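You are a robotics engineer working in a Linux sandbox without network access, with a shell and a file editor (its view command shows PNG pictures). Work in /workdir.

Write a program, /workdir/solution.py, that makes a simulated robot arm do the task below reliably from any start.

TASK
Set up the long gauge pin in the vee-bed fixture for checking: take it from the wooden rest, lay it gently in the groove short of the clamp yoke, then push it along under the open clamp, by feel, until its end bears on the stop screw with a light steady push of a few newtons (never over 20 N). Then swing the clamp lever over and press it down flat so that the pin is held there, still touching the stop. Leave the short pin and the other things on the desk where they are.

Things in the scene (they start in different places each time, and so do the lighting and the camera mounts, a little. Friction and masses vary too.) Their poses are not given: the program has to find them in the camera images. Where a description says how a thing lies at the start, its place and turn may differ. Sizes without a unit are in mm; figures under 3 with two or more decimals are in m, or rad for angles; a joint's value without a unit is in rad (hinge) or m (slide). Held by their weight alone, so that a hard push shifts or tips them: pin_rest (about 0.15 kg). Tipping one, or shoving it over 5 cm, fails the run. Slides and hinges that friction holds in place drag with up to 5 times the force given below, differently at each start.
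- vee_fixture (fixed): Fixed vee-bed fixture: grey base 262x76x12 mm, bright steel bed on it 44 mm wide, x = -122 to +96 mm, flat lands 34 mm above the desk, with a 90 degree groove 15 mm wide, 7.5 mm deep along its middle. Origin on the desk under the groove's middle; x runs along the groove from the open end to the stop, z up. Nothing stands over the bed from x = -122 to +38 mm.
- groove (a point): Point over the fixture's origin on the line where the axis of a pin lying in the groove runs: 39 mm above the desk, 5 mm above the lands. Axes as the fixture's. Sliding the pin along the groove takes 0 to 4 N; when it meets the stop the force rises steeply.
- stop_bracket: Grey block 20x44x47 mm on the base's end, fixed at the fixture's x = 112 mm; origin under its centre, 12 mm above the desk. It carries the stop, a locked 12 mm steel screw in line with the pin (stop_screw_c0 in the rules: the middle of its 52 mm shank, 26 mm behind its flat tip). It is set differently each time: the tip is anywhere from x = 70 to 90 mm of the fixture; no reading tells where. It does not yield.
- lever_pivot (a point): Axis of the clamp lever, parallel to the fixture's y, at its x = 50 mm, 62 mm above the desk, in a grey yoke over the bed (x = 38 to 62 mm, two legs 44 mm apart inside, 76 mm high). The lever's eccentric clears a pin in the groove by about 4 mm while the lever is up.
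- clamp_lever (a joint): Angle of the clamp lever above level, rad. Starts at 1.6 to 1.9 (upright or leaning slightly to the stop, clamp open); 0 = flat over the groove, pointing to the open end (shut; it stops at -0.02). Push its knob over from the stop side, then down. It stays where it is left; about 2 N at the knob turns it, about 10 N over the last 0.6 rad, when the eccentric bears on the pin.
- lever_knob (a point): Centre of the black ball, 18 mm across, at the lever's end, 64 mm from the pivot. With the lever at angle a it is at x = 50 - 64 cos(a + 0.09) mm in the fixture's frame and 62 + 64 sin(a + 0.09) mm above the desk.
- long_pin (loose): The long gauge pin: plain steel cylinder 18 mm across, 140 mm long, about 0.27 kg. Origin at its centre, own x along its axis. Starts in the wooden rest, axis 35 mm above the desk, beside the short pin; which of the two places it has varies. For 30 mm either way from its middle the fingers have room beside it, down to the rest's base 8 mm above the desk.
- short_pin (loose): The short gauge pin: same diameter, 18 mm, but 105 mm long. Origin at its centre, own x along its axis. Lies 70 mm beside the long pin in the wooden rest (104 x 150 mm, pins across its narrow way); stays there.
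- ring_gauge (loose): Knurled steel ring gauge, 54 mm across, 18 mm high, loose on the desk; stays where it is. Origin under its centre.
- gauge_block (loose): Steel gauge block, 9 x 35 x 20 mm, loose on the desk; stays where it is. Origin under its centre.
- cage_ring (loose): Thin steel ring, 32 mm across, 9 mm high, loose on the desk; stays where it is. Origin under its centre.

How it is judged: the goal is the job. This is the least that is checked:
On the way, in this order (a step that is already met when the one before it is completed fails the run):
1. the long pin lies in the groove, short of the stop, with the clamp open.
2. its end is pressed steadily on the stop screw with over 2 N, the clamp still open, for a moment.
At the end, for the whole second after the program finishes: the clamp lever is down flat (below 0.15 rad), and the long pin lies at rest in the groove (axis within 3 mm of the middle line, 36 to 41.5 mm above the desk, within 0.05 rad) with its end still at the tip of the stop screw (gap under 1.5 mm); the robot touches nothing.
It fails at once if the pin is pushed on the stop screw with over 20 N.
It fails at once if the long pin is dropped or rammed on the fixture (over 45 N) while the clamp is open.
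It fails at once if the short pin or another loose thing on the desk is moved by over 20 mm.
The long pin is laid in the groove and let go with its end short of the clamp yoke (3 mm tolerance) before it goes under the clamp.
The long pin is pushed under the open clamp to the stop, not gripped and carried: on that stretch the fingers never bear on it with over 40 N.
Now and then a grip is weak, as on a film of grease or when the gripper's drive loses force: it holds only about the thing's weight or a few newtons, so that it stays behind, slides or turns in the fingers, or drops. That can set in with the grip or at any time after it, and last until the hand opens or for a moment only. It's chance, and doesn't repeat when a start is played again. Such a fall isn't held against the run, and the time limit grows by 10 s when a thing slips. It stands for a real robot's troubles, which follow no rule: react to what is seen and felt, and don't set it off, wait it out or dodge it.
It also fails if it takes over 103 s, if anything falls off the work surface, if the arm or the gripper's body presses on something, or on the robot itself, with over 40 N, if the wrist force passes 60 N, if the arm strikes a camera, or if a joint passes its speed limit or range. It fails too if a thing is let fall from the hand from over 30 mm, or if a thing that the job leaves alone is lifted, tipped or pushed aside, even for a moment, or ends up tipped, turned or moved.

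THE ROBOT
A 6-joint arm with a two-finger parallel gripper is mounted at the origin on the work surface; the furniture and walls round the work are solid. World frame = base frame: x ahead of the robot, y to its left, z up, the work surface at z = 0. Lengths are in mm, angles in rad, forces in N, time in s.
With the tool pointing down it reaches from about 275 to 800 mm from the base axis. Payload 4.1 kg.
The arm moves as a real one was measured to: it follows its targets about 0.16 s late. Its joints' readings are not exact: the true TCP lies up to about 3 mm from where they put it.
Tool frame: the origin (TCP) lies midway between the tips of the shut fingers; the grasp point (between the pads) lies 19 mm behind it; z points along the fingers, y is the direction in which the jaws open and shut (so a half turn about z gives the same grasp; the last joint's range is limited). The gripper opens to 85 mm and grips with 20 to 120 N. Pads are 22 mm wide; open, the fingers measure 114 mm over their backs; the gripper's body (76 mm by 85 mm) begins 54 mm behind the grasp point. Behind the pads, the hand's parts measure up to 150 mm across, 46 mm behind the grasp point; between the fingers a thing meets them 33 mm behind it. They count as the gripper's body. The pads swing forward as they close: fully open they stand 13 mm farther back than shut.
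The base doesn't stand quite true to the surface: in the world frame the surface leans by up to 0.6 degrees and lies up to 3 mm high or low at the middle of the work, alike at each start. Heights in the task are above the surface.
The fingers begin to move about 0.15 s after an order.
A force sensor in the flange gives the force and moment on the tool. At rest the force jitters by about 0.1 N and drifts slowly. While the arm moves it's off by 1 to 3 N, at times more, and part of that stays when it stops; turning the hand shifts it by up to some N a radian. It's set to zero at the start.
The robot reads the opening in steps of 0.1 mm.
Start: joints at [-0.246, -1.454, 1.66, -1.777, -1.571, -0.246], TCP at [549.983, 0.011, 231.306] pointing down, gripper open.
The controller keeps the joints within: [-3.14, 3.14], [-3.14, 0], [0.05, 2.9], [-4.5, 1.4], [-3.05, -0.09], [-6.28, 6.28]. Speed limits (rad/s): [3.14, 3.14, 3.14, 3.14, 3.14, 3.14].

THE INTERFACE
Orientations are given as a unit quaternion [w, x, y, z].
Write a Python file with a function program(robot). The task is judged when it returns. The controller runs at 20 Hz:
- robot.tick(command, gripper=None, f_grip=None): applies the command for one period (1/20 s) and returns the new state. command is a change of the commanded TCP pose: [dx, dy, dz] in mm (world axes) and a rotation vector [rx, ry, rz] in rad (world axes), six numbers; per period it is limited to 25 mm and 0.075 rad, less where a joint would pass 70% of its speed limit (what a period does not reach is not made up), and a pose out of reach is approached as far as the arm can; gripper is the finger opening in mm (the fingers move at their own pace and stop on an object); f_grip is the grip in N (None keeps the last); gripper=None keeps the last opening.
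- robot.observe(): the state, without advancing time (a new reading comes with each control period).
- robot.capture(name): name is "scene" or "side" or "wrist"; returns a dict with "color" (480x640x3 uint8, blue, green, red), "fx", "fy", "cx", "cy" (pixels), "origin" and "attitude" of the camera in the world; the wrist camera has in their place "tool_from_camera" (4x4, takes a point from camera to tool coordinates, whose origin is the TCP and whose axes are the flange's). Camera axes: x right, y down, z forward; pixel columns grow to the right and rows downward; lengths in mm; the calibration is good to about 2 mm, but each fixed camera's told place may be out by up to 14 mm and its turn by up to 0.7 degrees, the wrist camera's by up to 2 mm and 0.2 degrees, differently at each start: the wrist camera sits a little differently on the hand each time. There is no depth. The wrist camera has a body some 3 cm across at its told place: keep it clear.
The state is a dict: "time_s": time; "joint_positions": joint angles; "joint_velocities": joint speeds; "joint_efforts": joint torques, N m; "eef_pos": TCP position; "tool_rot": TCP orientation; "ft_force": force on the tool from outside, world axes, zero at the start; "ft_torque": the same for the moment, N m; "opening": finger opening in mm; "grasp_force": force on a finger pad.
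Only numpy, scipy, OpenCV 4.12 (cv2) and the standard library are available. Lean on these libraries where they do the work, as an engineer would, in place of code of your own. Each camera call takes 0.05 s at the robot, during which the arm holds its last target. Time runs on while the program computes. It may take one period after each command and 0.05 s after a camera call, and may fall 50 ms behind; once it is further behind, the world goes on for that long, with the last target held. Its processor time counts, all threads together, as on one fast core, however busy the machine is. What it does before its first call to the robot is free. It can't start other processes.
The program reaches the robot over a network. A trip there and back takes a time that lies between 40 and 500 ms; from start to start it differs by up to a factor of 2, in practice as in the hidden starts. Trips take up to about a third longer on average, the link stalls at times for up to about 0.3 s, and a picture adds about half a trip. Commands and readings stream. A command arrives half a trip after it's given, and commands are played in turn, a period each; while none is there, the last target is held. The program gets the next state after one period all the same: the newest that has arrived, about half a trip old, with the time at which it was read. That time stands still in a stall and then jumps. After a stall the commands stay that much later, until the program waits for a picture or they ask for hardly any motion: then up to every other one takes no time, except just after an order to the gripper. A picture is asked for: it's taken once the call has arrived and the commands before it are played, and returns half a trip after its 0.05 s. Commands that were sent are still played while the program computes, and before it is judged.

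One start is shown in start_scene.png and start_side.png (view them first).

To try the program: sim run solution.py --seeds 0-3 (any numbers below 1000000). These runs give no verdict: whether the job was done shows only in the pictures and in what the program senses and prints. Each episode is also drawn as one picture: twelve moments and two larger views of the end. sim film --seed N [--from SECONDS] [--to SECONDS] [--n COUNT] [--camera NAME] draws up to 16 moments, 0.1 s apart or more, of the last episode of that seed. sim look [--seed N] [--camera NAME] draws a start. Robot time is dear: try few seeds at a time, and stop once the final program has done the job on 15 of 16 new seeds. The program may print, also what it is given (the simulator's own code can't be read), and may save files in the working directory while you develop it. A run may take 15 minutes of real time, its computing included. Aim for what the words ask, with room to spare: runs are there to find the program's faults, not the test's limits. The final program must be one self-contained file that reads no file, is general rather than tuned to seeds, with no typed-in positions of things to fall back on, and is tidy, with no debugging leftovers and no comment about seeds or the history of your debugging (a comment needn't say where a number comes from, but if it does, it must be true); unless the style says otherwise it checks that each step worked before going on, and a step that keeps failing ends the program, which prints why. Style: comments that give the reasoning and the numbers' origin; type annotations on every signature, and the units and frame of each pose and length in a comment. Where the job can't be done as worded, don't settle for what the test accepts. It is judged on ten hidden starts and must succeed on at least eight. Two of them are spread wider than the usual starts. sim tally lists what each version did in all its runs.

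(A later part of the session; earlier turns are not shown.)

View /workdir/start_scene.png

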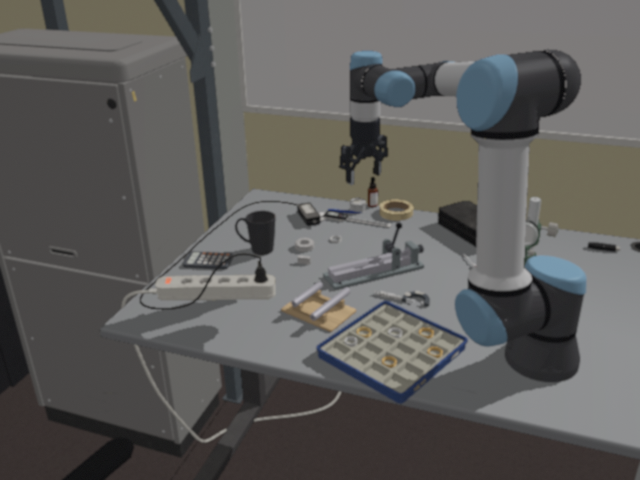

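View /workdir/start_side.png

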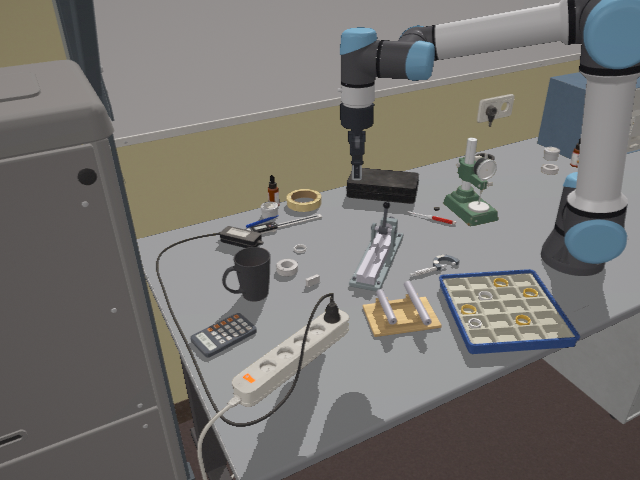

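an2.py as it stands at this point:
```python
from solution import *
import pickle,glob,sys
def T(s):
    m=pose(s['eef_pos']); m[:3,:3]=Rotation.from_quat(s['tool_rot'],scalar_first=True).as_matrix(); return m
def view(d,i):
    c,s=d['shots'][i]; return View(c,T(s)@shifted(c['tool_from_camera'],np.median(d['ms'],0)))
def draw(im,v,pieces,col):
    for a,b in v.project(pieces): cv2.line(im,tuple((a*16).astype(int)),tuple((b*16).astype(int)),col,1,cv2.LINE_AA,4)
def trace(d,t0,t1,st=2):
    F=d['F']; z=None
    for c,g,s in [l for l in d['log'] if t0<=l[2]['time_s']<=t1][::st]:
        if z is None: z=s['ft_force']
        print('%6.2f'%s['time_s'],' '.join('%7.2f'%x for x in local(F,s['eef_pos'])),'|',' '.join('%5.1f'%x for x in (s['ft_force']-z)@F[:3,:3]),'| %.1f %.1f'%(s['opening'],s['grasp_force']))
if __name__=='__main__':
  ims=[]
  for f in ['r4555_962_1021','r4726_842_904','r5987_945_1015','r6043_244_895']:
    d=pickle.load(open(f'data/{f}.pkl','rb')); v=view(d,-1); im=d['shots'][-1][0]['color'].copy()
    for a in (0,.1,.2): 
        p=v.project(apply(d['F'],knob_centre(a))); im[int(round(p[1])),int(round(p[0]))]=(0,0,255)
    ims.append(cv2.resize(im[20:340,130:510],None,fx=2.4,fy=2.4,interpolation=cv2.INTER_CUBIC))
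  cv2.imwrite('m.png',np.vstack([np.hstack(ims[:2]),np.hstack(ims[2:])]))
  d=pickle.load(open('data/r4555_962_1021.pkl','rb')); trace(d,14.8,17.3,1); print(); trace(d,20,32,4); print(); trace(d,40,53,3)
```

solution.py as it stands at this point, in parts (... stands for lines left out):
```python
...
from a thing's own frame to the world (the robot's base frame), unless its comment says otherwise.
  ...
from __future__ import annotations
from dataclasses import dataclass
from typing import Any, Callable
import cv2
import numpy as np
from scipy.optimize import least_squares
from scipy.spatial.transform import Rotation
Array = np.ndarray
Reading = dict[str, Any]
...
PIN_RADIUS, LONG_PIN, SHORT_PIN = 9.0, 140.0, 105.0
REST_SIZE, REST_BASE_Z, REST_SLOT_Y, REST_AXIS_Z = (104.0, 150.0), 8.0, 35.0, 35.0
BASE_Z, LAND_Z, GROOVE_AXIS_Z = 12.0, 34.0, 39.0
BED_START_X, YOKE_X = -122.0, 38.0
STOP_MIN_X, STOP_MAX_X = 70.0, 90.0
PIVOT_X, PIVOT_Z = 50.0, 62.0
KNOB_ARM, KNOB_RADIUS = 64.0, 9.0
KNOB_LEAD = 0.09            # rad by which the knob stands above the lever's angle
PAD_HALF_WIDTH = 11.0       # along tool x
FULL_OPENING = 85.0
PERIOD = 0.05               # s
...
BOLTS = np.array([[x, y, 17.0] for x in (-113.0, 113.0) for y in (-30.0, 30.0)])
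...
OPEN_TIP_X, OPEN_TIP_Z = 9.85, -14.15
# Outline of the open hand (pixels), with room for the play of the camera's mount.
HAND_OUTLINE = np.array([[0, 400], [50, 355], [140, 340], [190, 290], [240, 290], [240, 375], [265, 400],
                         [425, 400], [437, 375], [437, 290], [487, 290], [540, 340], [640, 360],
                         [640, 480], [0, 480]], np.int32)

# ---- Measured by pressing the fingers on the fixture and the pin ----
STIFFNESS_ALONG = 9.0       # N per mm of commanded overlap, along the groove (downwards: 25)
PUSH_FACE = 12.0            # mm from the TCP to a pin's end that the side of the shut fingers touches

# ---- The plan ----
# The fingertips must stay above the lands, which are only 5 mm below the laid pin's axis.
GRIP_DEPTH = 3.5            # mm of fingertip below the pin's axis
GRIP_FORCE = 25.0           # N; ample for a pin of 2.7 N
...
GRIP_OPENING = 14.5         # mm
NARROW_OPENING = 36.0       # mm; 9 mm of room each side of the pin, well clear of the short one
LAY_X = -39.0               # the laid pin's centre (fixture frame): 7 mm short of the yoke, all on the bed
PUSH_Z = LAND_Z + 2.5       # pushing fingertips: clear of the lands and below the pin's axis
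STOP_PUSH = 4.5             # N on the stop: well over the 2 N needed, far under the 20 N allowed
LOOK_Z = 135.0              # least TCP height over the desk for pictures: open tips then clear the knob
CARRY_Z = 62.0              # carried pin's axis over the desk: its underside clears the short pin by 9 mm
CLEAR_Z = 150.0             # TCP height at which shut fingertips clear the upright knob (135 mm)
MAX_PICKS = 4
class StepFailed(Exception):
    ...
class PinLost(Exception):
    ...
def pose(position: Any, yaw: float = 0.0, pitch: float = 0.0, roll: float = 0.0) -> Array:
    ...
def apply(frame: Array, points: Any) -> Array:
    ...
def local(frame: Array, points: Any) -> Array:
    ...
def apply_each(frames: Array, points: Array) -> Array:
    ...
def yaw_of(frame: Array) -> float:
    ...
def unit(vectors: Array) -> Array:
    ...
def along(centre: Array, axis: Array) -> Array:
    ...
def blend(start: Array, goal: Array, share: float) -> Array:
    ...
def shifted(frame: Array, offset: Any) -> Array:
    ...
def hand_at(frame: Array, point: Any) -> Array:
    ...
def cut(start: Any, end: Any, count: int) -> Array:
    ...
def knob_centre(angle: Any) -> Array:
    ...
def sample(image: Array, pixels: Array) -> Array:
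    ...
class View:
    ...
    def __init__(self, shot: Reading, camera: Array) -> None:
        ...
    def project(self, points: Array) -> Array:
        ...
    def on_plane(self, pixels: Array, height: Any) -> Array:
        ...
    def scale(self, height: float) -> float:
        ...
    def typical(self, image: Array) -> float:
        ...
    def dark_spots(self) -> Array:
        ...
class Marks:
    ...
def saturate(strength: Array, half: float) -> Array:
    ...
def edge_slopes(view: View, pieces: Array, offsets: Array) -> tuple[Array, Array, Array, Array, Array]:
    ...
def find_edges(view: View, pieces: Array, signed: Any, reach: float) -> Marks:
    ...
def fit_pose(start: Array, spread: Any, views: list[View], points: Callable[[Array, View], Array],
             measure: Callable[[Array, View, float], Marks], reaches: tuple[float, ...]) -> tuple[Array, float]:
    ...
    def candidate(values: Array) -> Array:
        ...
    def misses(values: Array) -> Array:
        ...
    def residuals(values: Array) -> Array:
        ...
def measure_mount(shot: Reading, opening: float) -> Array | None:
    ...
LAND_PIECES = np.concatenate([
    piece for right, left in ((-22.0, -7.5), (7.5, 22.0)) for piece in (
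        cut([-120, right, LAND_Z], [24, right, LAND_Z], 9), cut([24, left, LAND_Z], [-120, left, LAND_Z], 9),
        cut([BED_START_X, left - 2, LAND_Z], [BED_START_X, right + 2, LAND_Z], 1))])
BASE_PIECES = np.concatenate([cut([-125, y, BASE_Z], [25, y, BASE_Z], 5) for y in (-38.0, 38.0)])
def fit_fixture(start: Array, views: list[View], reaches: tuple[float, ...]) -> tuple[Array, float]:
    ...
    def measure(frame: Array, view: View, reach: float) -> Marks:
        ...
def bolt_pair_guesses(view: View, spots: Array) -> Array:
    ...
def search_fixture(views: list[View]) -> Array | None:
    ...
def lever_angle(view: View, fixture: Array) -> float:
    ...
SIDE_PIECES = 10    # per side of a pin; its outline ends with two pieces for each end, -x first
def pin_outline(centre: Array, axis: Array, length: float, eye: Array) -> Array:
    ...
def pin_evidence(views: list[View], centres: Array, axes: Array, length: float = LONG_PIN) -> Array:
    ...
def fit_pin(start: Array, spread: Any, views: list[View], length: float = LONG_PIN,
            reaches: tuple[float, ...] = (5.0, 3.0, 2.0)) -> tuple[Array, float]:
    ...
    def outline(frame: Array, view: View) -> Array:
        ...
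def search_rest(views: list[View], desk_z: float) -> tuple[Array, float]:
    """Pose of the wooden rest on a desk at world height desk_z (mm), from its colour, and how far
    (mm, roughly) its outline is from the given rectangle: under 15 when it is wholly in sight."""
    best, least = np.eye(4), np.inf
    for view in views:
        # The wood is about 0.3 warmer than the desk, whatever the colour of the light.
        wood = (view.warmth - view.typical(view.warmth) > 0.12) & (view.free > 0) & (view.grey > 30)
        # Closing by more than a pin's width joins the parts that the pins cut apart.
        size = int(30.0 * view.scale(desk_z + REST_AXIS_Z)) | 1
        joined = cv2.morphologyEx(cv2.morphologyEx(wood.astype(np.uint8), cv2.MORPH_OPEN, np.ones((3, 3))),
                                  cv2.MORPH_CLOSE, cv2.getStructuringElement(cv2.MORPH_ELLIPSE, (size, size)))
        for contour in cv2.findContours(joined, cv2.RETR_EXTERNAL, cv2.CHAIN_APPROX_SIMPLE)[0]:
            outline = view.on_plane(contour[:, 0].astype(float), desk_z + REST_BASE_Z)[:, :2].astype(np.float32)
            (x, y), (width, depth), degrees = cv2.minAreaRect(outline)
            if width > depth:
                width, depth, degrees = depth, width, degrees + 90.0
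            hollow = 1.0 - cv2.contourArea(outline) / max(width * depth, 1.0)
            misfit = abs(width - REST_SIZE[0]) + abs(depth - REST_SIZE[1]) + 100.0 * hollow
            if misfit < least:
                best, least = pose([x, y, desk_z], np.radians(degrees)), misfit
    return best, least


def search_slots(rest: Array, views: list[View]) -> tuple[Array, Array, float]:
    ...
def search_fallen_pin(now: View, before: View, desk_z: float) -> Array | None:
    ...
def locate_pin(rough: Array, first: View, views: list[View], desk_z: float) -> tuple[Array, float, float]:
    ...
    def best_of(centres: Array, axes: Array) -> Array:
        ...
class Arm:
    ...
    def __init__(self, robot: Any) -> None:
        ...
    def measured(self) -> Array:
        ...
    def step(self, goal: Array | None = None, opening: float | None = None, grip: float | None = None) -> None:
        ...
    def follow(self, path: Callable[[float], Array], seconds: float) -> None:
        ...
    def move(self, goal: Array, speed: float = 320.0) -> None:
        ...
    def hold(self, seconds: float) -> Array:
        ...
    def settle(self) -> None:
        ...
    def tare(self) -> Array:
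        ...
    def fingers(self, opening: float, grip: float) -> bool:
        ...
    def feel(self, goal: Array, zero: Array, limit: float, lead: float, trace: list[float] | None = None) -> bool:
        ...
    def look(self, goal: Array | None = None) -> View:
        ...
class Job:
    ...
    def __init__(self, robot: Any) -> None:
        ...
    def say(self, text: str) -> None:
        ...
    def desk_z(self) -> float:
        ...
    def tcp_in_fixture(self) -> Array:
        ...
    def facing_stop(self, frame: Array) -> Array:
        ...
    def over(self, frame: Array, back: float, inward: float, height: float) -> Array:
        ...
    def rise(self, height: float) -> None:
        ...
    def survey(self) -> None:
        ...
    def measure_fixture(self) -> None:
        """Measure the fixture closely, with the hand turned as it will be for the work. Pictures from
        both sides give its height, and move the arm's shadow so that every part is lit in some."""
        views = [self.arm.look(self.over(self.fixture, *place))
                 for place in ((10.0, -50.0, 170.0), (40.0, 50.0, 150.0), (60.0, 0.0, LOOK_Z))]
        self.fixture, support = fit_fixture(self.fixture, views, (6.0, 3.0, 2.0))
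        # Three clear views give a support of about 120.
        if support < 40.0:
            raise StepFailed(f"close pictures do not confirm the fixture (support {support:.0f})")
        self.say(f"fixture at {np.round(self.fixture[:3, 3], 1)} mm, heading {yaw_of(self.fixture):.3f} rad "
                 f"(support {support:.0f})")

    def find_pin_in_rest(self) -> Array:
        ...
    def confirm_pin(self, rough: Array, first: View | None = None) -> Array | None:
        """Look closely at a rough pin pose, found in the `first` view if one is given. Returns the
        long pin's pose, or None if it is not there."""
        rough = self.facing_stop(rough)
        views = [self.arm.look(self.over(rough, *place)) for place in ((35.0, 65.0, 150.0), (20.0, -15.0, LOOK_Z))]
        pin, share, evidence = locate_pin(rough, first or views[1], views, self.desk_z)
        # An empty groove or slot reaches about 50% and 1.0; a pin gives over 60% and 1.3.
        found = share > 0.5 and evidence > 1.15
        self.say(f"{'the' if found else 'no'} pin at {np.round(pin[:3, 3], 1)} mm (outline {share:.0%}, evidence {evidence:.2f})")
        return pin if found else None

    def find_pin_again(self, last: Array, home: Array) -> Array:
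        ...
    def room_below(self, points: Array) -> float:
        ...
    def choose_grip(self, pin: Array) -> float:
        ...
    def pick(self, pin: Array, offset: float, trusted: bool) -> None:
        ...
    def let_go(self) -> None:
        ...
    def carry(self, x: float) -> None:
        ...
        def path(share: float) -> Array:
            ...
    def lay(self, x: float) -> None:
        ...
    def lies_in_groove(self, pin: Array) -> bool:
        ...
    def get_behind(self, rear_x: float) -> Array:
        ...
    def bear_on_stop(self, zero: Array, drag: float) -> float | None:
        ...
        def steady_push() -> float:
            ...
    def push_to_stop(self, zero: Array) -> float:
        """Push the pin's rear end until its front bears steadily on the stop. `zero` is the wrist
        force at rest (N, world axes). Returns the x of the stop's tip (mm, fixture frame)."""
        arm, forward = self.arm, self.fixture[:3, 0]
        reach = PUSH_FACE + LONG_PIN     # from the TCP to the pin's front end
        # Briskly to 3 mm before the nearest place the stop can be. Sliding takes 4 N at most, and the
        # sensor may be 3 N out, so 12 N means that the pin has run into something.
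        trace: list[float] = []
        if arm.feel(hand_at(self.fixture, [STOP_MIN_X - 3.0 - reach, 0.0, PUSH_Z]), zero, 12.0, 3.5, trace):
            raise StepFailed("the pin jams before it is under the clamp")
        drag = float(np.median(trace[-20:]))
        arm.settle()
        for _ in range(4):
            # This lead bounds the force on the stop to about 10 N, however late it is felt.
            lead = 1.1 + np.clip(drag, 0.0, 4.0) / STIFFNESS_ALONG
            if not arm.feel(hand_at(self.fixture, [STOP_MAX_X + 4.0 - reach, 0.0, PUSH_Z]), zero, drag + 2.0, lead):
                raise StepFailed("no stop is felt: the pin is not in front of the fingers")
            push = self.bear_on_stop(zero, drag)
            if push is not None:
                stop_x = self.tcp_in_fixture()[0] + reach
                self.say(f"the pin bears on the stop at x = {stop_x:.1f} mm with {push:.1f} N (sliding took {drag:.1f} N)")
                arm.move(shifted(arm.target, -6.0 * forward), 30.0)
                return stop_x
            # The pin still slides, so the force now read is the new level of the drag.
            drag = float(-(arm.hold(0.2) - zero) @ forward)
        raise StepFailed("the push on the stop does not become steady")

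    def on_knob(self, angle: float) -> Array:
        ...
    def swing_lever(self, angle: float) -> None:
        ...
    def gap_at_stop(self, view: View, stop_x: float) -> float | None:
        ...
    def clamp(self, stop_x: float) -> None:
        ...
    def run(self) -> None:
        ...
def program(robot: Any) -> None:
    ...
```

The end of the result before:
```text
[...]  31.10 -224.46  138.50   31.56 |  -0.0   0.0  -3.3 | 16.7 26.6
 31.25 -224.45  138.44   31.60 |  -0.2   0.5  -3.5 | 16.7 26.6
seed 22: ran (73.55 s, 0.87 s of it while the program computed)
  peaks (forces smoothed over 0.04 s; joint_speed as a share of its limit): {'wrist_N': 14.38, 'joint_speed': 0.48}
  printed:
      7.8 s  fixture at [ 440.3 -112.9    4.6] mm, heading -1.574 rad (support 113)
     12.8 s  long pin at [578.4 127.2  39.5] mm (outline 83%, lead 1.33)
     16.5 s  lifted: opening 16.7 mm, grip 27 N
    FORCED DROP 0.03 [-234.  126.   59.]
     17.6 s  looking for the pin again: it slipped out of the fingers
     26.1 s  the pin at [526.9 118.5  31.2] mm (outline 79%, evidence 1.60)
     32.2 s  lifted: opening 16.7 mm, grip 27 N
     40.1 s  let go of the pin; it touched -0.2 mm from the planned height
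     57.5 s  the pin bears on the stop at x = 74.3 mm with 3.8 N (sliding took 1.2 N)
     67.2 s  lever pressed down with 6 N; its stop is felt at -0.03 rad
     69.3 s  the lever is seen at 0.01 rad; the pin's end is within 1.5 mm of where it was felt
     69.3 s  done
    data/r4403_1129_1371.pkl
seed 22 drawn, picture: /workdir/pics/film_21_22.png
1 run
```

```bash
cd /workdir; cat > t4.py <<'E'
from an2 import *
for f in sorted(glob.glob('data/r*.pkl')):
    d=pickle.load(open(f,'rb')); F=d['F']; log=d['log']
    cmd=np.cumsum([l[0][:3] for l in log],0)+log[0][2]['eef_pos']; c=local(F,cmd); q=local(F,np.array([l[2]['eef_pos'] for l in log])); fx=np.array([-(l[2]['ft_force']@F[:3,0]) for l in log])
    m=np.flatnonzero((abs(q[:,2]-36.5)<.3)&(q[:,0]>-110)&(q[:,0]<-55)&(abs(q[:,1])<1))
    if len(m)<80: continue
    base=np.median(fx[m[:60]]); mv=np.array([np.abs(l[0][:3]).max() for l in log])
    still=[i for i in m if mv[i-11:i+1].max()<1e-6 and fx[i]-base>1]
    A=np.polyfit(c[still,0],fx[still],1)
    t=np.array([l[2]['time_s'] for l in log])
    print(f[5:],np.round(F[:2,3]),round(np.degrees(yaw_of(F))),'k %.1f'%A[0],'peak %.1f'%(fx[m].max()-base),'F/lag %.1f'%np.mean((fx[still[-10:]]-base+1.1)/(c[still[-10:],0]-q[still[-10:],0])),'maxstall %.2f'%np.diff(t[m]).max())
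    v=view(d,1); w=v.warmth-v.typical(v.warmth)
    p=v.project(apply(d['rest'],[0,0,8])).astype(int); print('   wood',round(float(w[p[1],p[0]]),2))
E
python3 t4.py
```

```text
r4403_1129_1371.pkl [ 440. -113.] -90 k 5.9 peak 7.3 F/lag 11.8 maxstall 0.12
   wood 0.24
r4555_962_1021.pkl [456. -96.] -105 k 5.7 peak 7.0 F/lag 11.3 maxstall 0.24
   wood 0.26
r4654_1037_1369.pkl [ 465. -104.] -78 k 6.8 peak 8.7 F/lag 12.5 maxstall 0.07
   wood 0.26
r4726_842_904.pkl [473. -84.] -87 k 6.3 peak 8.0 F/lag 11.4 maxstall 0.08
   wood 0.24
r4883_977_1322.pkl [488. -98.] -102 k 6.6 peak 7.2 F/lag 10.8 maxstall 16.89
   wood 0.26
r5278_953_1319.pkl [528. -95.] -86 k 6.5 peak 6.3 F/lag 9.9 maxstall 0.22
   wood 0.25
r5480_475_1263.pkl [548. -48.] -80 k 6.1 peak 6.8 F/lag 9.9 maxstall 12.94
   wood 0.26
r5752_1069_1501.pkl [ 575. -107.] -100 k 5.8 peak 7.4 F/lag 9.0 maxstall 0.14
   wood 0.26
r5764_1259_1342.pkl [ 576. -126.] -103 k 5.6 peak 6.7 F/lag 9.1 maxstall 0.08
   wood 0.26
r5941_1064_1411.pkl [ 594. -106.] -108 k 5.9 peak 6.8 F/lag 9.4 maxstall 0.26
   wood 0.26
r5987_945_1015.pkl [599. -95.] -106 k 5.6 peak 5.2 F/lag 9.0 maxstall 0.23
   wood 0.2
r6043_244_895.pkl [604. -24.] -98 k 5.6 peak 5.0 F/lag 8.9 maxstall 0.26
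   wood 0.24
r6111_229_1363.pkl [611. -23.] -90 k 5.0 peak 5.9 F/lag 8.8 maxstall 0.27
   wood 0.2
```

```bash
cd /workdir; cat ed.py - > ed2.py <<'E'
rep("STIFFNESS_ALONG = 9.0       # N per mm of commanded overlap, along the groove (downwards: 25)","STIFFNESS_ALONG = 9.0       # N per mm of commanded overlap along the groove (12 near the base; 25 downwards)")
rep("# This lead bounds the force on the stop to about 10 N, however late it is felt.\n            lead = 1.1 +","# This lead bounds the force on the stop to about 13 N, however late it is felt.\n            lead = 1.0 +")
rep("about 0.3 warmer than the desk, whatever the colour of the light.","0.2 to 0.26 warmer than the desk, whatever the colour of the light.")
rep("support of about 120","support of about 110")
rep("reaches about 50% and 1.0; a pin gives over 60% and 1.3.","reaches up to about 50% and 1.1; a pin gives over 60% and 1.3.")
open('solution.py','w').write(s)
E
python3 ed2.py; sed -n '1,70p;395,1000p' solution.py; awk 'length>120' solution.py | wc -l
```

```text
"""Set the long gauge pin up in the vee-bed fixture: pick it, lay it, push it to the stop, clamp it.

Lengths are in mm, angles in rad, forces in N, times in s. A pose is a 4x4 matrix that takes points
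from a thing's own frame to the world (the robot's base frame), unless its comment says otherwise.
  fixture frame: origin on the desk under the groove's middle, x towards the stop, z up
  rest frame:    origin on the desk under the rest's middle, x along the pins, z up
  pin frame:     origin at the pin's centre, x along its axis, z upwards
  tool frame:    origin at the TCP, z along the fingers, y across the jaws, x towards the camera

All looking is done with the wrist camera. The fixed cameras are too far off for a 15 mm groove, and
a camera on the hand shares the arm's position error, which therefore cancels.
"""
from __future__ import annotations

from dataclasses import dataclass
from typing import Any, Callable

import cv2
import numpy as np
from scipy.optimize import least_squares
from scipy.spatial.transform import Rotation

Array = np.ndarray
Reading = dict[str, Any]

# ---- Sizes given in the task (mm; X and Z are in the fixture frame unless named REST) ----
PIN_RADIUS, LONG_PIN, SHORT_PIN = 9.0, 140.0, 105.0
REST_SIZE, REST_BASE_Z, REST_SLOT_Y, REST_AXIS_Z = (104.0, 150.0), 8.0, 35.0, 35.0
BASE_Z, LAND_Z, GROOVE_AXIS_Z = 12.0, 34.0, 39.0
BED_START_X, YOKE_X = -122.0, 38.0
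STOP_MIN_X, STOP_MAX_X = 70.0, 90.0
PIVOT_X, PIVOT_Z = 50.0, 62.0
KNOB_ARM, KNOB_RADIUS = 64.0, 9.0
KNOB_LEAD = 0.09            # rad by which the knob stands above the lever's angle
PAD_HALF_WIDTH = 11.0       # along tool x
FULL_OPENING = 85.0
PERIOD = 0.05               # s

# ---- Sizes measured in wrist pictures ----
# Sockets of the four base bolts (mm, fixture frame).
BOLTS = np.array([[x, y, 17.0] for x in (-113.0, 113.0) for y in (-30.0, 30.0)])
# Front corner of a fully open fingertip (mm, tool frame), averaged over many camera mountings.
OPEN_TIP_X, OPEN_TIP_Z = 9.85, -14.15
# Outline of the open hand (pixels), with room for the play of the camera's mount.
HAND_OUTLINE = np.array([[0, 400], [50, 355], [140, 340], [190, 290], [240, 290], [240, 375], [265, 400],
                         [425, 400], [437, 375], [437, 290], [487, 290], [540, 340], [640, 360],
                         [640, 480], [0, 480]], np.int32)

# ---- Measured by pressing the fingers on the fixture and the pin ----
STIFFNESS_ALONG = 9.0       # N per mm of commanded overlap along the groove (12 near the base; 25 downwards)
PUSH_FACE = 12.0            # mm from the TCP to a pin's end that the side of the shut fingers touches

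# ---- The plan ----
# The fingertips must stay above the lands, which are only 5 mm below the laid pin's axis.
GRIP_DEPTH = 3.5            # mm of fingertip below the pin's axis
GRIP_FORCE = 25.0           # N; ample for a pin of 2.7 N
# The fingers are ordered only a little under the pin's 18 mm. Ordered shut, they would follow a
# slipping pin over its top and wedge it downwards with several times the grip.
GRIP_OPENING = 14.5         # mm
NARROW_OPENING = 36.0       # mm; 9 mm of room each side of the pin, well clear of the short one
LAY_X = -39.0               # the laid pin's centre (fixture frame): 7 mm short of the yoke, all on the bed
PUSH_Z = LAND_Z + 2.5       # pushing fingertips: clear of the lands and below the pin's axis
STOP_PUSH = 4.5             # N on the stop: well over the 2 N needed, far under the 20 N allowed
LOOK_Z = 135.0              # least TCP height over the desk for pictures: open tips then clear the knob
CARRY_Z = 62.0              # carried pin's axis over the desk: its underside clears the short pin by 9 mm
CLEAR_Z = 150.0             # TCP height at which shut fingertips clear the upright knob (135 mm)
MAX_PICKS = 4


class StepFailed(Exception):

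# ==================================== The rest and the pins ====================================

SIDE_PIECES = 10    # per side of a pin; its outline ends with two pieces for each end, -x first


def pin_outline(centre: Array, axis: Array, length: float, eye: Array) -> Array:
    """Outline of pins (centre, unit axis: ..., 3; world, mm) seen from `eye`, as edge pieces
    (..., 2 * SIDE_PIECES + 4, 2, 3)."""
    centre, axis = centre[..., None, None, :], axis[..., None, None, :]
    ahead = ((eye - centre) * axis).sum(-1, keepdims=True)
    towards = eye - centre - ahead * axis
    sine = PIN_RADIUS / np.linalg.norm(towards, axis=-1, keepdims=True)
    up = unit(towards)
    left = np.cross(up, axis)
    stations = cut([3.0 - length / 2], [length / 2 - 3.0], SIDE_PIECES)
    parts = [centre + stations * axis + PIN_RADIUS * (sine * up + side * np.sqrt(1.0 - sine ** 2) * left)
             for side in (-1.0, 1.0)]
    turns = np.array([[-0.8, -0.05], [0.05, 0.8]])[..., None]
    for end in (-1.0, 1.0):
        # An end's outline is the near half of its rim, or the far half where the end face shows.
        # The rim is drawn in a little for the chamfer.
        half = np.where(end * ahead > length / 2, -1.0, 1.0)
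        parts.append(centre + end * (length / 2 - 0.3) * axis
                     + (PIN_RADIUS - 1.0) * (half * np.cos(turns) * up + np.sin(turns) * left))
    return np.concatenate(parts, -3)


def pin_evidence(views: list[View], centres: Array, axes: Array, length: float = LONG_PIN) -> Array:
    """How well the views show a pin at each guess (n, 3; world, mm): up to 1 for its sides and up
    to 1 for its ends, which count only together, since that is what tells a pin's length."""
    total, count = 0.0, 0.0
    for view in views:
        bright, warm, _, _, seen = edge_slopes(view, pin_outline(centres, axes, length, view.eye), np.array([-0.7, 0.7]))
        total = total + seen * saturate(np.hypot(bright, 2.0 * warm).max(-1), 0.02)
        count = count + seen
    mean = total / (count + 0.3)
    return mean[:, :-4].mean(1) + np.sqrt(mean[:, -4:-2].mean(1) * mean[:, -2:].mean(1))


def fit_pin(start: Array, spread: Any, views: list[View], length: float = LONG_PIN,
            reaches: tuple[float, ...] = (5.0, 3.0, 2.0)) -> tuple[Array, float]:
    """Refine a pin's pose on its outline. Returns the pose and the share of the outline that fits."""
    def outline(frame: Array, view: View) -> Array:
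        return pin_outline(frame[:3, 3], frame[:3, 0], length, view.eye)

    pin, support = fit_pose(start, spread, views, lambda frame, view: outline(frame, view).mean(1),
                            lambda frame, view, reach: find_edges(view, outline(frame, view), False, reach), reaches)
    return pin, support / (len(views) * (2 * SIDE_PIECES + 4))


def search_rest(views: list[View], desk_z: float) -> tuple[Array, float]:
    """Pose of the wooden rest on a desk at world height desk_z (mm), from its colour, and how far
    (mm, roughly) its outline is from the given rectangle: under 15 when it is wholly in sight."""
    best, least = np.eye(4), np.inf
    for view in views:
        # The wood is 0.2 to 0.26 warmer than the desk, whatever the colour of the light.
        wood = (view.warmth - view.typical(view.warmth) > 0.12) & (view.free > 0) & (view.grey > 30)
        # Closing by more than a pin's width joins the parts that the pins cut apart.
        size = int(30.0 * view.scale(desk_z + REST_AXIS_Z)) | 1
        joined = cv2.morphologyEx(cv2.morphologyEx(wood.astype(np.uint8), cv2.MORPH_OPEN, np.ones((3, 3))),
                                  cv2.MORPH_CLOSE, cv2.getStructuringElement(cv2.MORPH_ELLIPSE, (size, size)))
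        for contour in cv2.findContours(joined, cv2.RETR_EXTERNAL, cv2.CHAIN_APPROX_SIMPLE)[0]:
            outline = view.on_plane(contour[:, 0].astype(float), desk_z + REST_BASE_Z)[:, :2].astype(np.float32)
            (x, y), (width, depth), degrees = cv2.minAreaRect(outline)
            if width > depth:
                width, depth, degrees = depth, width, degrees + 90.0
            hollow = 1.0 - cv2.contourArea(outline) / max(width * depth, 1.0)
            misfit = abs(width - REST_SIZE[0]) + abs(depth - REST_SIZE[1]) + 100.0 * hollow
            if misfit < least:
                best, least = pose([x, y, desk_z], np.radians(degrees)), misfit
    return best, least


def search_slots(rest: Array, views: list[View]) -> tuple[Array, Array, float]:
    """Poses of the long and the short pin in the rest, and the evidence by which this way round
    beats the other (about 1 when all four ends are clear)."""
    slides = np.arange(-20.0, 20.1, 1.0)
    scores, poses = np.zeros((2, 2)), np.zeros((2, 2, 4, 4))     # by slot, then long or short
    for slot, side in enumerate((-REST_SLOT_Y, REST_SLOT_Y)):
        # The sides of the middle 80 mm are the same for both pins, so they give the line first.
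        line, _ = fit_pin(rest @ pose([0.0, side, REST_AXIS_Z]), [1e-3, 5.0, 2.0, 0.05, 1e-3, 1e-3], views,
                          80.0, (8.0, 4.0, 2.0))
        centres = line[:3, 3] + np.outer(slides, line[:3, 0])
        for kind, length in enumerate((LONG_PIN, SHORT_PIN)):
            evidence = pin_evidence(views, centres, np.broadcast_to(line[:3, 0], centres.shape), length)
            scores[slot, kind] = evidence.max()
            poses[slot, kind] = along(centres[evidence.argmax()], line[:3, 0])
    lead = scores[0, 0] + scores[1, 1] - scores[1, 0] - scores[0, 1]
    slot = 0 if lead > 0 else 1
    return poses[slot, 0], poses[1 - slot, 1], abs(lead)


def search_fallen_pin(now: View, before: View, desk_z: float) -> Array | None:
    """Rough pose of the long pin wherever it has come to lie, from two pictures taken at the same
    place before it was picked and after it fell; None if no pin has appeared."""
    # The camera sets its own exposure, so the earlier picture is scaled to match.
    earlier = np.log(before.grey * now.typical(now.grey) / before.typical(before.grey) + 10.0)
    change = np.maximum(np.abs(now.log - earlier), 2.0 * np.abs(now.warmth - before.warmth))
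    changed = cv2.dilate((cv2.GaussianBlur(change, (0, 0), 1.2) > 0.05) * now.free, np.ones((5, 5)))
    # The maps are stretched so that the line detector also takes the faint edges of grey on grey.
    images = [np.clip((now.log - 3.6) * 130.0, 0, 255), np.clip(now.warmth * 400.0 + 80.0, 0, 255)]
    found = [cv2.createLineSegmentDetector().detect(image.astype(np.uint8))[0] for image in images]
    lines = np.concatenate([np.zeros((0, 1, 4))] + [each for each in found if each is not None]).reshape(-1, 2, 2)
    lengths = np.linalg.norm(lines[:, 1] - lines[:, 0], axis=1)
    lengths[sample(changed, np.linspace(lines[:, 0], lines[:, 1], 9, axis=1)).mean(1) < 0.5] = 0.0
    best, most = None, 0.0
    for k in np.argsort(-lengths)[:10]:
        if lengths[k] < 20.0 * now.scale(desk_z):
            break
        # The line is one side of the pin, which lies on the desk, in a groove or between the two.
        for height in (PIN_RADIUS, 23.0, REST_AXIS_Z + 2.0):
            start, end = now.on_plane(lines[k], desk_z + height)
            axis, slack = unit(end - start), max(LONG_PIN - np.linalg.norm(end - start), 0.0) / 2.0 + 4.0
            sideways = PIN_RADIUS * unit(np.cross(axis, start - now.eye))
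            slides = (start + end) / 2.0 + np.outer(np.arange(-slack, slack, 2.0), axis)
            centres = np.vstack([slides + sideways, slides - sideways])
            axes = np.broadcast_to(axis, centres.shape)
            # What showed as well before (the bed, the short pin, a ruler) is not the fallen pin.
            evidence = pin_evidence([now], centres, axes)
            gain = evidence - pin_evidence([before], centres, axes)
            score = (evidence + gain) * (gain > 0.3)
            if score.max() > most:
                best, most = along(centres[score.argmax()], axis), score.max()
    return best if most > 1.0 else None


def locate_pin(rough: Array, first: View, views: list[View], desk_z: float) -> tuple[Array, float, float]:
    """Pose of the long pin from close views, when it is only known to look like `rough` from the
    `first` view. Returns the pose, the share of its outline that fits, and its evidence."""
    def best_of(centres: Array, axes: Array) -> Array:
        centres, axes = (each.reshape(-1, 3) for each in np.broadcast_arrays(centres, axes))
        best = np.argmax(pin_evidence(views, centres, axes))
        return along(centres[best], axes[best])

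    # Each end may lie anywhere on its ray, and the pin may have slid along its axis.
    pixels = first.project(apply(rough, [[-LONG_PIN / 2, 0, 0], [LONG_PIN / 2, 0, 0]]))
    heights = desk_z + np.arange(PIN_RADIUS - 2.0, 48.0, 2.0)[:, None]
    rear, front = (first.on_plane(pixel, heights) for pixel in pixels)
    slides = np.arange(-45.0, 45.1, 1.5)[:, None, None]
    level = best_of((rear + front) / 2.0 + slides * unit(front - rear), unit(front - rear))
    sloping = best_of((rear[:, None] + front) / 2.0, unit(front - rear[:, None]))
    sloping = best_of(sloping[:3, 3] + slides * sloping[:3, 0], sloping[:3, 0])
    as_given = best_of(rough[:3, 3] + slides * rough[:3, 0], rough[:3, 0])
    fits = []
    # Most places leave it level, and shadows can feign a slope, so a sloping pin must fit clearly better.
    for start, slope_spread, handicap in ((as_given, 0.007, 0.0), (level, 0.007, 0.0), (sloping, 0.05, 0.1)):
        pin, share = fit_pin(start, [5.0, 5.0, 4.0, 0.05, slope_spread, 1e-3], views)
        fits.append((share - handicap, share, pin))
    _, share, pin = max(fits, key=lambda fit: fit[0])
    strength = float(pin_evidence(views, pin[None, :3, 3], pin[None, :3, 0])[0])
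    if pin[2, 3] < desk_z + PIN_RADIUS + 2.5:
        # Flat on the desk its own shadow blurs its outline, but then its height is known anyway.
        flat = pose([*pin[:2, 3], desk_z + PIN_RADIUS], yaw_of(pin))
        pin = fit_pin(flat, [5.0, 5.0, 1e-3, 0.05, 1e-3, 1e-3], views)[0]
    return pin, share, strength


# ========================================= The arm =========================================

class Arm:
    """Moves the robot through tool poses (world), and keeps the commanded pose and newest reading."""

    def __init__(self, robot: Any) -> None:
        self.robot = robot
        self.state: Reading = robot.observe()
        self.target = self.measured()
        self.holding = False                    # while set, every period checks that the pin is there
        self.mount_shifts: list[Array] = []     # estimates of the camera's shift (mm, tool frame)

    def measured(self) -> Array:
        """The tool pose of the newest reading."""
        tool = pose(self.state["eef_pos"])
        tool[:3, :3] = Rotation.from_quat(self.state["tool_rot"], scalar_first=True).as_matrix()
        return tool

    def step(self, goal: Array | None = None, opening: float | None = None, grip: float | None = None) -> None:
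        """One period towards a nearby tool pose, or holding still; opening in mm, grip in N."""
        goal = self.target if goal is None else goal
        turn = Rotation.from_matrix(goal[:3, :3] @ self.target[:3, :3].T).as_rotvec()
< truncated lines 251-431 >
        pin = search_slots(self.rest, views + overviews)[0]
        for place in ((25.0, -20.0, LOOK_Z), (0.0, 25.0, LOOK_Z), (50.0, 60.0, 180.0)):
            views.append(self.arm.look(self.over(pin, *place)))
            if len(views) < 3:
                continue
            pin, self.short_pin, lead = search_slots(self.rest, views + overviews)
            # In the rest it lies parallel to the desk.
            pin, share = fit_pin(pin, [5.0, 5.0, 4.0, 0.05, 0.007, 1e-3], views)
            if lead > 0.15 and share > 0.45:
                self.say(f"long pin at {np.round(pin[:3, 3], 1)} mm (outline {share:.0%}, lead {lead:.2f})")
                return pin
        raise StepFailed(f"the long pin cannot be made out in the rest (outline {share:.0%}, lead {lead:.2f})")

    def confirm_pin(self, rough: Array, first: View | None = None) -> Array | None:
        """Look closely at a rough pin pose, found in the `first` view if one is given. Returns the
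        long pin's pose, or None if it is not there."""
        rough = self.facing_stop(rough)
        views = [self.arm.look(self.over(rough, *place)) for place in ((35.0, 65.0, 150.0), (20.0, -15.0, LOOK_Z))]
        pin, share, evidence = locate_pin(rough, first or views[1], views, self.desk_z)
        # An empty groove or slot reaches up to about 50% and 1.1; a pin gives over 60% and 1.3.
        found = share > 0.5 and evidence > 1.15
        self.say(f"{'the' if found else 'no'} pin at {np.round(pin[:3, 3], 1)} mm (outline {share:.0%}, evidence {evidence:.2f})")
        return pin if found else None

    def find_pin_again(self, last: Array, home: Array) -> Array:
        """Pose of the long pin after it was lost. `last` is the pose at which it last lay or was to be
        laid, and `home` its pose in the rest at the start."""
        lost_at = self.arm.measured()[:3, 3]
        x, y, _ = local(self.fixture, lost_at)
        self.let_go()
        self.rise(LOOK_Z)
        # Lost low over its place or over the bed, it has most likely dropped straight into the notch.
        near = np.linalg.norm(lost_at - last[:3, 3]) < 25.0
        if near or (abs(y) < 8.0 and x > BED_START_X - 10.0):
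            guess = last if near else self.fixture @ pose([(BED_START_X + LAY_X) / 2, 0.0, GROOVE_AXIS_Z])
            if (pin := self.confirm_pin(guess)) is not None:
                return pin
        # The second round is for a pin that was still rolling in the first.
        for place, before in self.overviews * 2:
            now = self.arm.look(place)
            rough = search_fallen_pin(now, before, self.desk_z)
            if rough is not None and (pin := self.confirm_pin(rough, now)) is not None:
                return pin
            if near and self.lies_in_groove(last):
                # Steel on steel hardly shows in deep shade.
                self.say("it is nowhere else, so it is taken to be in the groove; the push will tell")
                return last
            # With nothing new on the desk, it may be back in its slot.
            if (pin := self.confirm_pin(home)) is not None:
                return pin
        raise StepFailed("the fallen pin cannot be found")

    # ---- Picking and laying ----

    def room_below(self, points: Array) -> float:
        """Least height (mm) of world points (n, 3) over the desk, the fixture, the rest and the short pin."""
        # Boxes as (frame, middle x, half length, half width, top), in mm of that frame. The rest's
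        # rails and notches are taken from pictures, as one box as high as the pins' axes.
        boxes = [(self.fixture, 0.0, np.inf, np.inf, 0.0), (self.fixture, 0.0, 131.0, 38.0, BASE_Z),
                 (self.fixture, -13.0, 109.0, 22.0, LAND_Z), (self.fixture, 90.0, 54.0, 34.0, 135.0),
                 (self.rest, 0.0, REST_SIZE[0] / 2, REST_SIZE[1] / 2, REST_BASE_Z),
                 (self.rest, -35.0, 6.0, 50.0, REST_AXIS_Z), (self.rest, 35.0, 6.0, 50.0, REST_AXIS_Z),
                 (self.short_pin, 0.0, SHORT_PIN / 2 + 2.0, PIN_RADIUS + 2.0, PIN_RADIUS)]
        room = np.inf
        for frame, middle, half_length, half_width, top in boxes:
            x, y, z = local(frame, points).T
            inside = (np.abs(x - middle) < half_length + 1.0) & (np.abs(y) < half_width + 1.0)
            room = min(room, np.min(z[inside] - top, initial=np.inf))
        return room

    def choose_grip(self, pin: Array) -> float:
        """Where along the pin (mm, pin frame) the hand has room, as near its balance as can be."""
        # Points (mm, pin frame, for a grip at its centre) under the fingertips, which are 8 mm
        # thick, and under the hand's wide parts, 76 by 150 mm from 65 mm above the tips.
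        tips = [[x, side * y, -GRIP_DEPTH] for x in np.linspace(-PAD_HALF_WIDTH, PAD_HALF_WIDTH, 5)
                for y in np.linspace(PIN_RADIUS, NARROW_OPENING / 2 + 8.0, 4) for side in (-1.0, 1.0)]
        body = [[x, y, 65.0 - GRIP_DEPTH] for x in (-38.0, 0.0, 38.0) for y in np.linspace(-75.0, 75.0, 7)]
        for offset in sorted(np.arange(-55.0, 55.1, 5.0), key=abs):
            if self.room_below(apply(pin, np.array(tips + body) + [offset, 0.0, 0.0])) > 0.0:
                return float(offset)
        raise StepFailed("the pin lies where the fingers have no room beside it")

    def pick(self, pin: Array, offset: float, trusted: bool) -> None:
        """Grip the pin `offset` (mm) ahead of its centre and lift it clear. Where its surroundings are
        not `trusted`, as after a fall, the fingers go down beside it by feel."""
        arm = self.arm
        # A slope under 0.03 rad is noise or the desk's lean, which the groove shares.
        pitch = -np.arcsin(pin[2, 0])
        grip = pose(apply(pin, [offset, 0.0, -GRIP_DEPTH]), yaw_of(pin), pitch if abs(pitch) > 0.03 else 0.0, np.pi)
        arm.step(None, NARROW_OPENING, GRIP_FORCE)
        arm.move(grip @ pose([0.0, 0.0, -45.0]))
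        if trusted:
            arm.move(grip, 100.0)
        else:
            arm.move(grip @ pose([0.0, 0.0, -7.0]), 100.0)
            if arm.feel(grip, arm.tare(), 5.0, 1.2) and np.linalg.norm(arm.state["eef_pos"] - grip[:3, 3]) > 2.0:
                raise PinLost("the fingers met something beside it")
        empty = arm.tare()
        if not arm.fingers(GRIP_OPENING, GRIP_FORCE):
            # The drive has not built up its force; opening and closing again is the first remedy.
            self.let_go()
            arm.fingers(GRIP_OPENING, GRIP_FORCE)
        arm.holding = True
        arm.hold(0.15)
        # A short lift tries the grip while the pin can still only drop back into its place.
        arm.move(shifted(grip, [0.0, 0.0, 8.0]), 50.0)
        arm.settle()
        self.say(f"lifted: opening {arm.state['opening']:.1f} mm, grip {arm.state['grasp_force']:.0f} N")
        # A sound grip reads 16.7 mm. Less means that the tips have ridden up over the pin, and little
        # force that the drive is weak. Either way it is put back, not carried like that.
        if arm.state["opening"] < 16.0 or arm.state["grasp_force"] < 0.6 * GRIP_FORCE:
            arm.feel(grip, empty, 3.0, 1.2)
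            raise PinLost("the grip does not hold")

    def let_go(self) -> None:
        """Open the fingers just clear of the pin."""
        self.arm.holding = False
        if not self.arm.fingers(NARROW_OPENING, GRIP_FORCE):
            raise StepFailed("the fingers do not open")

    def carry(self, x: float) -> None:
        """Carry the pin until the TCP is above the groove at x (mm, fixture frame)."""
        arm = self.arm
        here = self.tcp_in_fixture()
        # From beyond the open end the way is low and free. From elsewhere it leads over the lever.
        low = here[0] < x - 20.0
        height = (CARRY_Z if low else CLEAR_Z + PIN_RADIUS) - GRIP_DEPTH
        # A sloping pin's low end hangs below the fingers until the hand is level again.
        self.rise(max(height + LONG_PIN / 2 * abs(arm.target[2, 0]), here[2]))
        start, goal = arm.target, hand_at(self.fixture, [x, 0.0, height])
        # The path curves so as to come in along the groove, turned to it before the bed begins.
        corner = apply(self.fixture, [(here[0] + x) / 2.0 - 20.0, 0.0, height]) if low else goal[:3, 3]

        def path(share: float) -> Array:
            tool = blend(start, goal, np.sin(np.pi / 2 * share))
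            tool[:3, 3] = (1 - share) ** 2 * start[:3, 3] + 2 * share * (1 - share) * corner + share ** 2 * goal[:3, 3]
            return tool

        length = np.linalg.norm(corner - start[:3, 3]) + np.linalg.norm(goal[:3, 3] - corner)
        turn = Rotation.from_matrix(goal[:3, :3] @ start[:3, :3].T).magnitude()
        arm.follow(path, max(length / 150.0, turn / 0.6, 0.8))

    def lay(self, x: float) -> None:
        """Lower the pin, with the TCP at x (mm, fixture frame), until the groove bears it; let go."""
        arm, seated = self.arm, GROOVE_AXIS_Z - GRIP_DEPTH
        # Should the pin drop out now, the fingertips would come down on its top. So feeling starts
        # above that, which also covers a pin that has crept or turned in the fingers.
        arm.move(hand_at(self.fixture, [x, 0.0, GROOVE_AXIS_Z + PIN_RADIUS + 1.0]), 80.0)
        zero = arm.tare()
        # At 25 N/mm these leads bound the force to 33 N and 13 N. The firmer first stage lets
        # a turned pin be turned back by the end that touches first.
        touched = (arm.feel(hand_at(self.fixture, [x, 0.0, seated + 1.2]), zero, 8.0, 1.3)
                   or arm.feel(hand_at(self.fixture, [x, 0.0, seated - 4.0]), zero, 3.5, 0.5))
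        if not touched:
            raise StepFailed("the groove is not felt where it was seen")
        early = self.tcp_in_fixture()[2] - seated
        arm.hold(0.2)
        self.let_go()
        self.say(f"let go of the pin; it touched {early:+.1f} mm from the planned height")
        # On the lands and not in the groove it would have touched 4 mm early.
        if early > 2.5:
            raise PinLost("it touched down too early to be surely in the groove")

    def lies_in_groove(self, pin: Array) -> bool:
        """Whether a pin pose is in the groove, on the bed and short of the yoke, ready to be pushed."""
        rear, front = local(self.fixture, apply(pin, [[-LONG_PIN / 2, 0, 0], [LONG_PIN / 2, 0, 0]]))
        on_line = all(abs(end[1]) < 2.0 and abs(end[2] - GROOVE_AXIS_Z) < 2.5 for end in (rear, front))
        return on_line and rear[0] > BED_START_X and front[0] < YOKE_X

    # ---- Pushing and clamping ----

    def get_behind(self, rear_x: float) -> Array:
        """Lower the shut fingers 5 mm behind the pin's rear end, which is at rear_x (mm, fixture
        frame). Returns the wrist force there at rest (N, world axes)."""
        arm, x, top = self.arm, rear_x - PUSH_FACE - 5.0, GROOVE_AXIS_Z + PIN_RADIUS
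        self.rise(top + 14.0)
        # The hand moves on while the fingers shut; by the time they do, the tips are above the pin.
        arm.hold(0.15)
        arm.step(None, 0.0, 60.0)
        arm.move(hand_at(self.fixture, [x, 0.0, top + 12.0]))
        arm.move(hand_at(self.fixture, [x, 0.0, top + 1.5]), 80.0)
        arm.fingers(0.0, 60.0)
        if arm.feel(hand_at(self.fixture, [x, 0.0, top - 2.5]), arm.tare(), 6.0, 1.2):
            self.rise(top + 14.0)
            raise PinLost("the fingers came down on something behind its place")
        arm.move(hand_at(self.fixture, [x, 0.0, PUSH_Z]), 40.0)
        return arm.tare()

    def bear_on_stop(self, zero: Array, drag: float) -> float | None:
        """Raise the push in small steps to STOP_PUSH above the drag (N) and keep it there for a second.
        Returns that push, or None if the force does not rise: then what was felt was not the stop."""
        arm, forward = self.arm, self.fixture[:3, 0]

        def steady_push() -> float:
            arm.hold(0.6)
            return float(-(arm.hold(0.25) - zero) @ forward - drag)

        first = push = steady_push()
        for _ in range(4):
            arm.step(shifted(arm.target, np.clip((STOP_PUSH - push) / STIFFNESS_ALONG, 0.2, 0.4) * forward))
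            push = steady_push()
            if push > max(STOP_PUSH - 0.8, first + 0.8):
                push = steady_push()
                if push > STOP_PUSH - 1.2:
                    return push
        return None

    def push_to_stop(self, zero: Array) -> float:
        """Push the pin's rear end until its front bears steadily on the stop. `zero` is the wrist
        force at rest (N, world axes). Returns the x of the stop's tip (mm, fixture frame)."""
        arm, forward = self.arm, self.fixture[:3, 0]
        reach = PUSH_FACE + LONG_PIN     # from the TCP to the pin's front end
        # Briskly to 3 mm before the nearest place the stop can be. Sliding takes 4 N at most, and the
        # sensor may be 3 N out, so 12 N means that the pin has run into something.
        trace: list[float] = []
        if arm.feel(hand_at(self.fixture, [STOP_MIN_X - 3.0 - reach, 0.0, PUSH_Z]), zero, 12.0, 3.5, trace):
            raise StepFailed("the pin jams before it is under the clamp")
        drag = float(np.median(trace[-20:]))
        arm.settle()
        for _ in range(4):
            # This lead bounds the force on the stop to about 13 N, however late it is felt.
            lead = 1.0 + np.clip(drag, 0.0, 4.0) / STIFFNESS_ALONG
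            if not arm.feel(hand_at(self.fixture, [STOP_MAX_X + 4.0 - reach, 0.0, PUSH_Z]), zero, drag + 2.0, lead):
                raise StepFailed("no stop is felt: the pin is not in front of the fingers")
            push = self.bear_on_stop(zero, drag)
            if push is not None:
                stop_x = self.tcp_in_fixture()[0] + reach
                self.say(f"the pin bears on the stop at x = {stop_x:.1f} mm with {push:.1f} N (sliding took {drag:.1f} N)")
                arm.move(shifted(arm.target, -6.0 * forward), 30.0)
                return stop_x
            # The pin still slides, so the force now read is the new level of the drag.
            drag = float(-(arm.hold(0.2) - zero) @ forward)
        raise StepFailed("the push on the stop does not become steady")

    def on_knob(self, angle: float) -> Array:
        """Tool pose at which the shut fingertips bear on the knob with the lever at `angle` (rad).

        Their leading edge keeps to about one spot of the ball as it turns, so nothing has to slide:
        first the side of the fingers pushes, then the edge, and at the end the flat tips press down."""
        raised = 1.15 * (1.6 - angle)       # rad of the contact above the ball's equator, on the stop side
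        arc = np.clip(raised, 0.0, np.pi / 2)
        edge = KNOB_RADIUS * np.array([np.cos(arc) - max(raised - arc, 0.0), 0.0, np.sin(arc) + min(raised, 0.0)])
        return hand_at(self.fixture, knob_centre(angle) + edge + [PAD_HALF_WIDTH, 0.0, 0.0])

    def swing_lever(self, angle: float) -> None:
5
```

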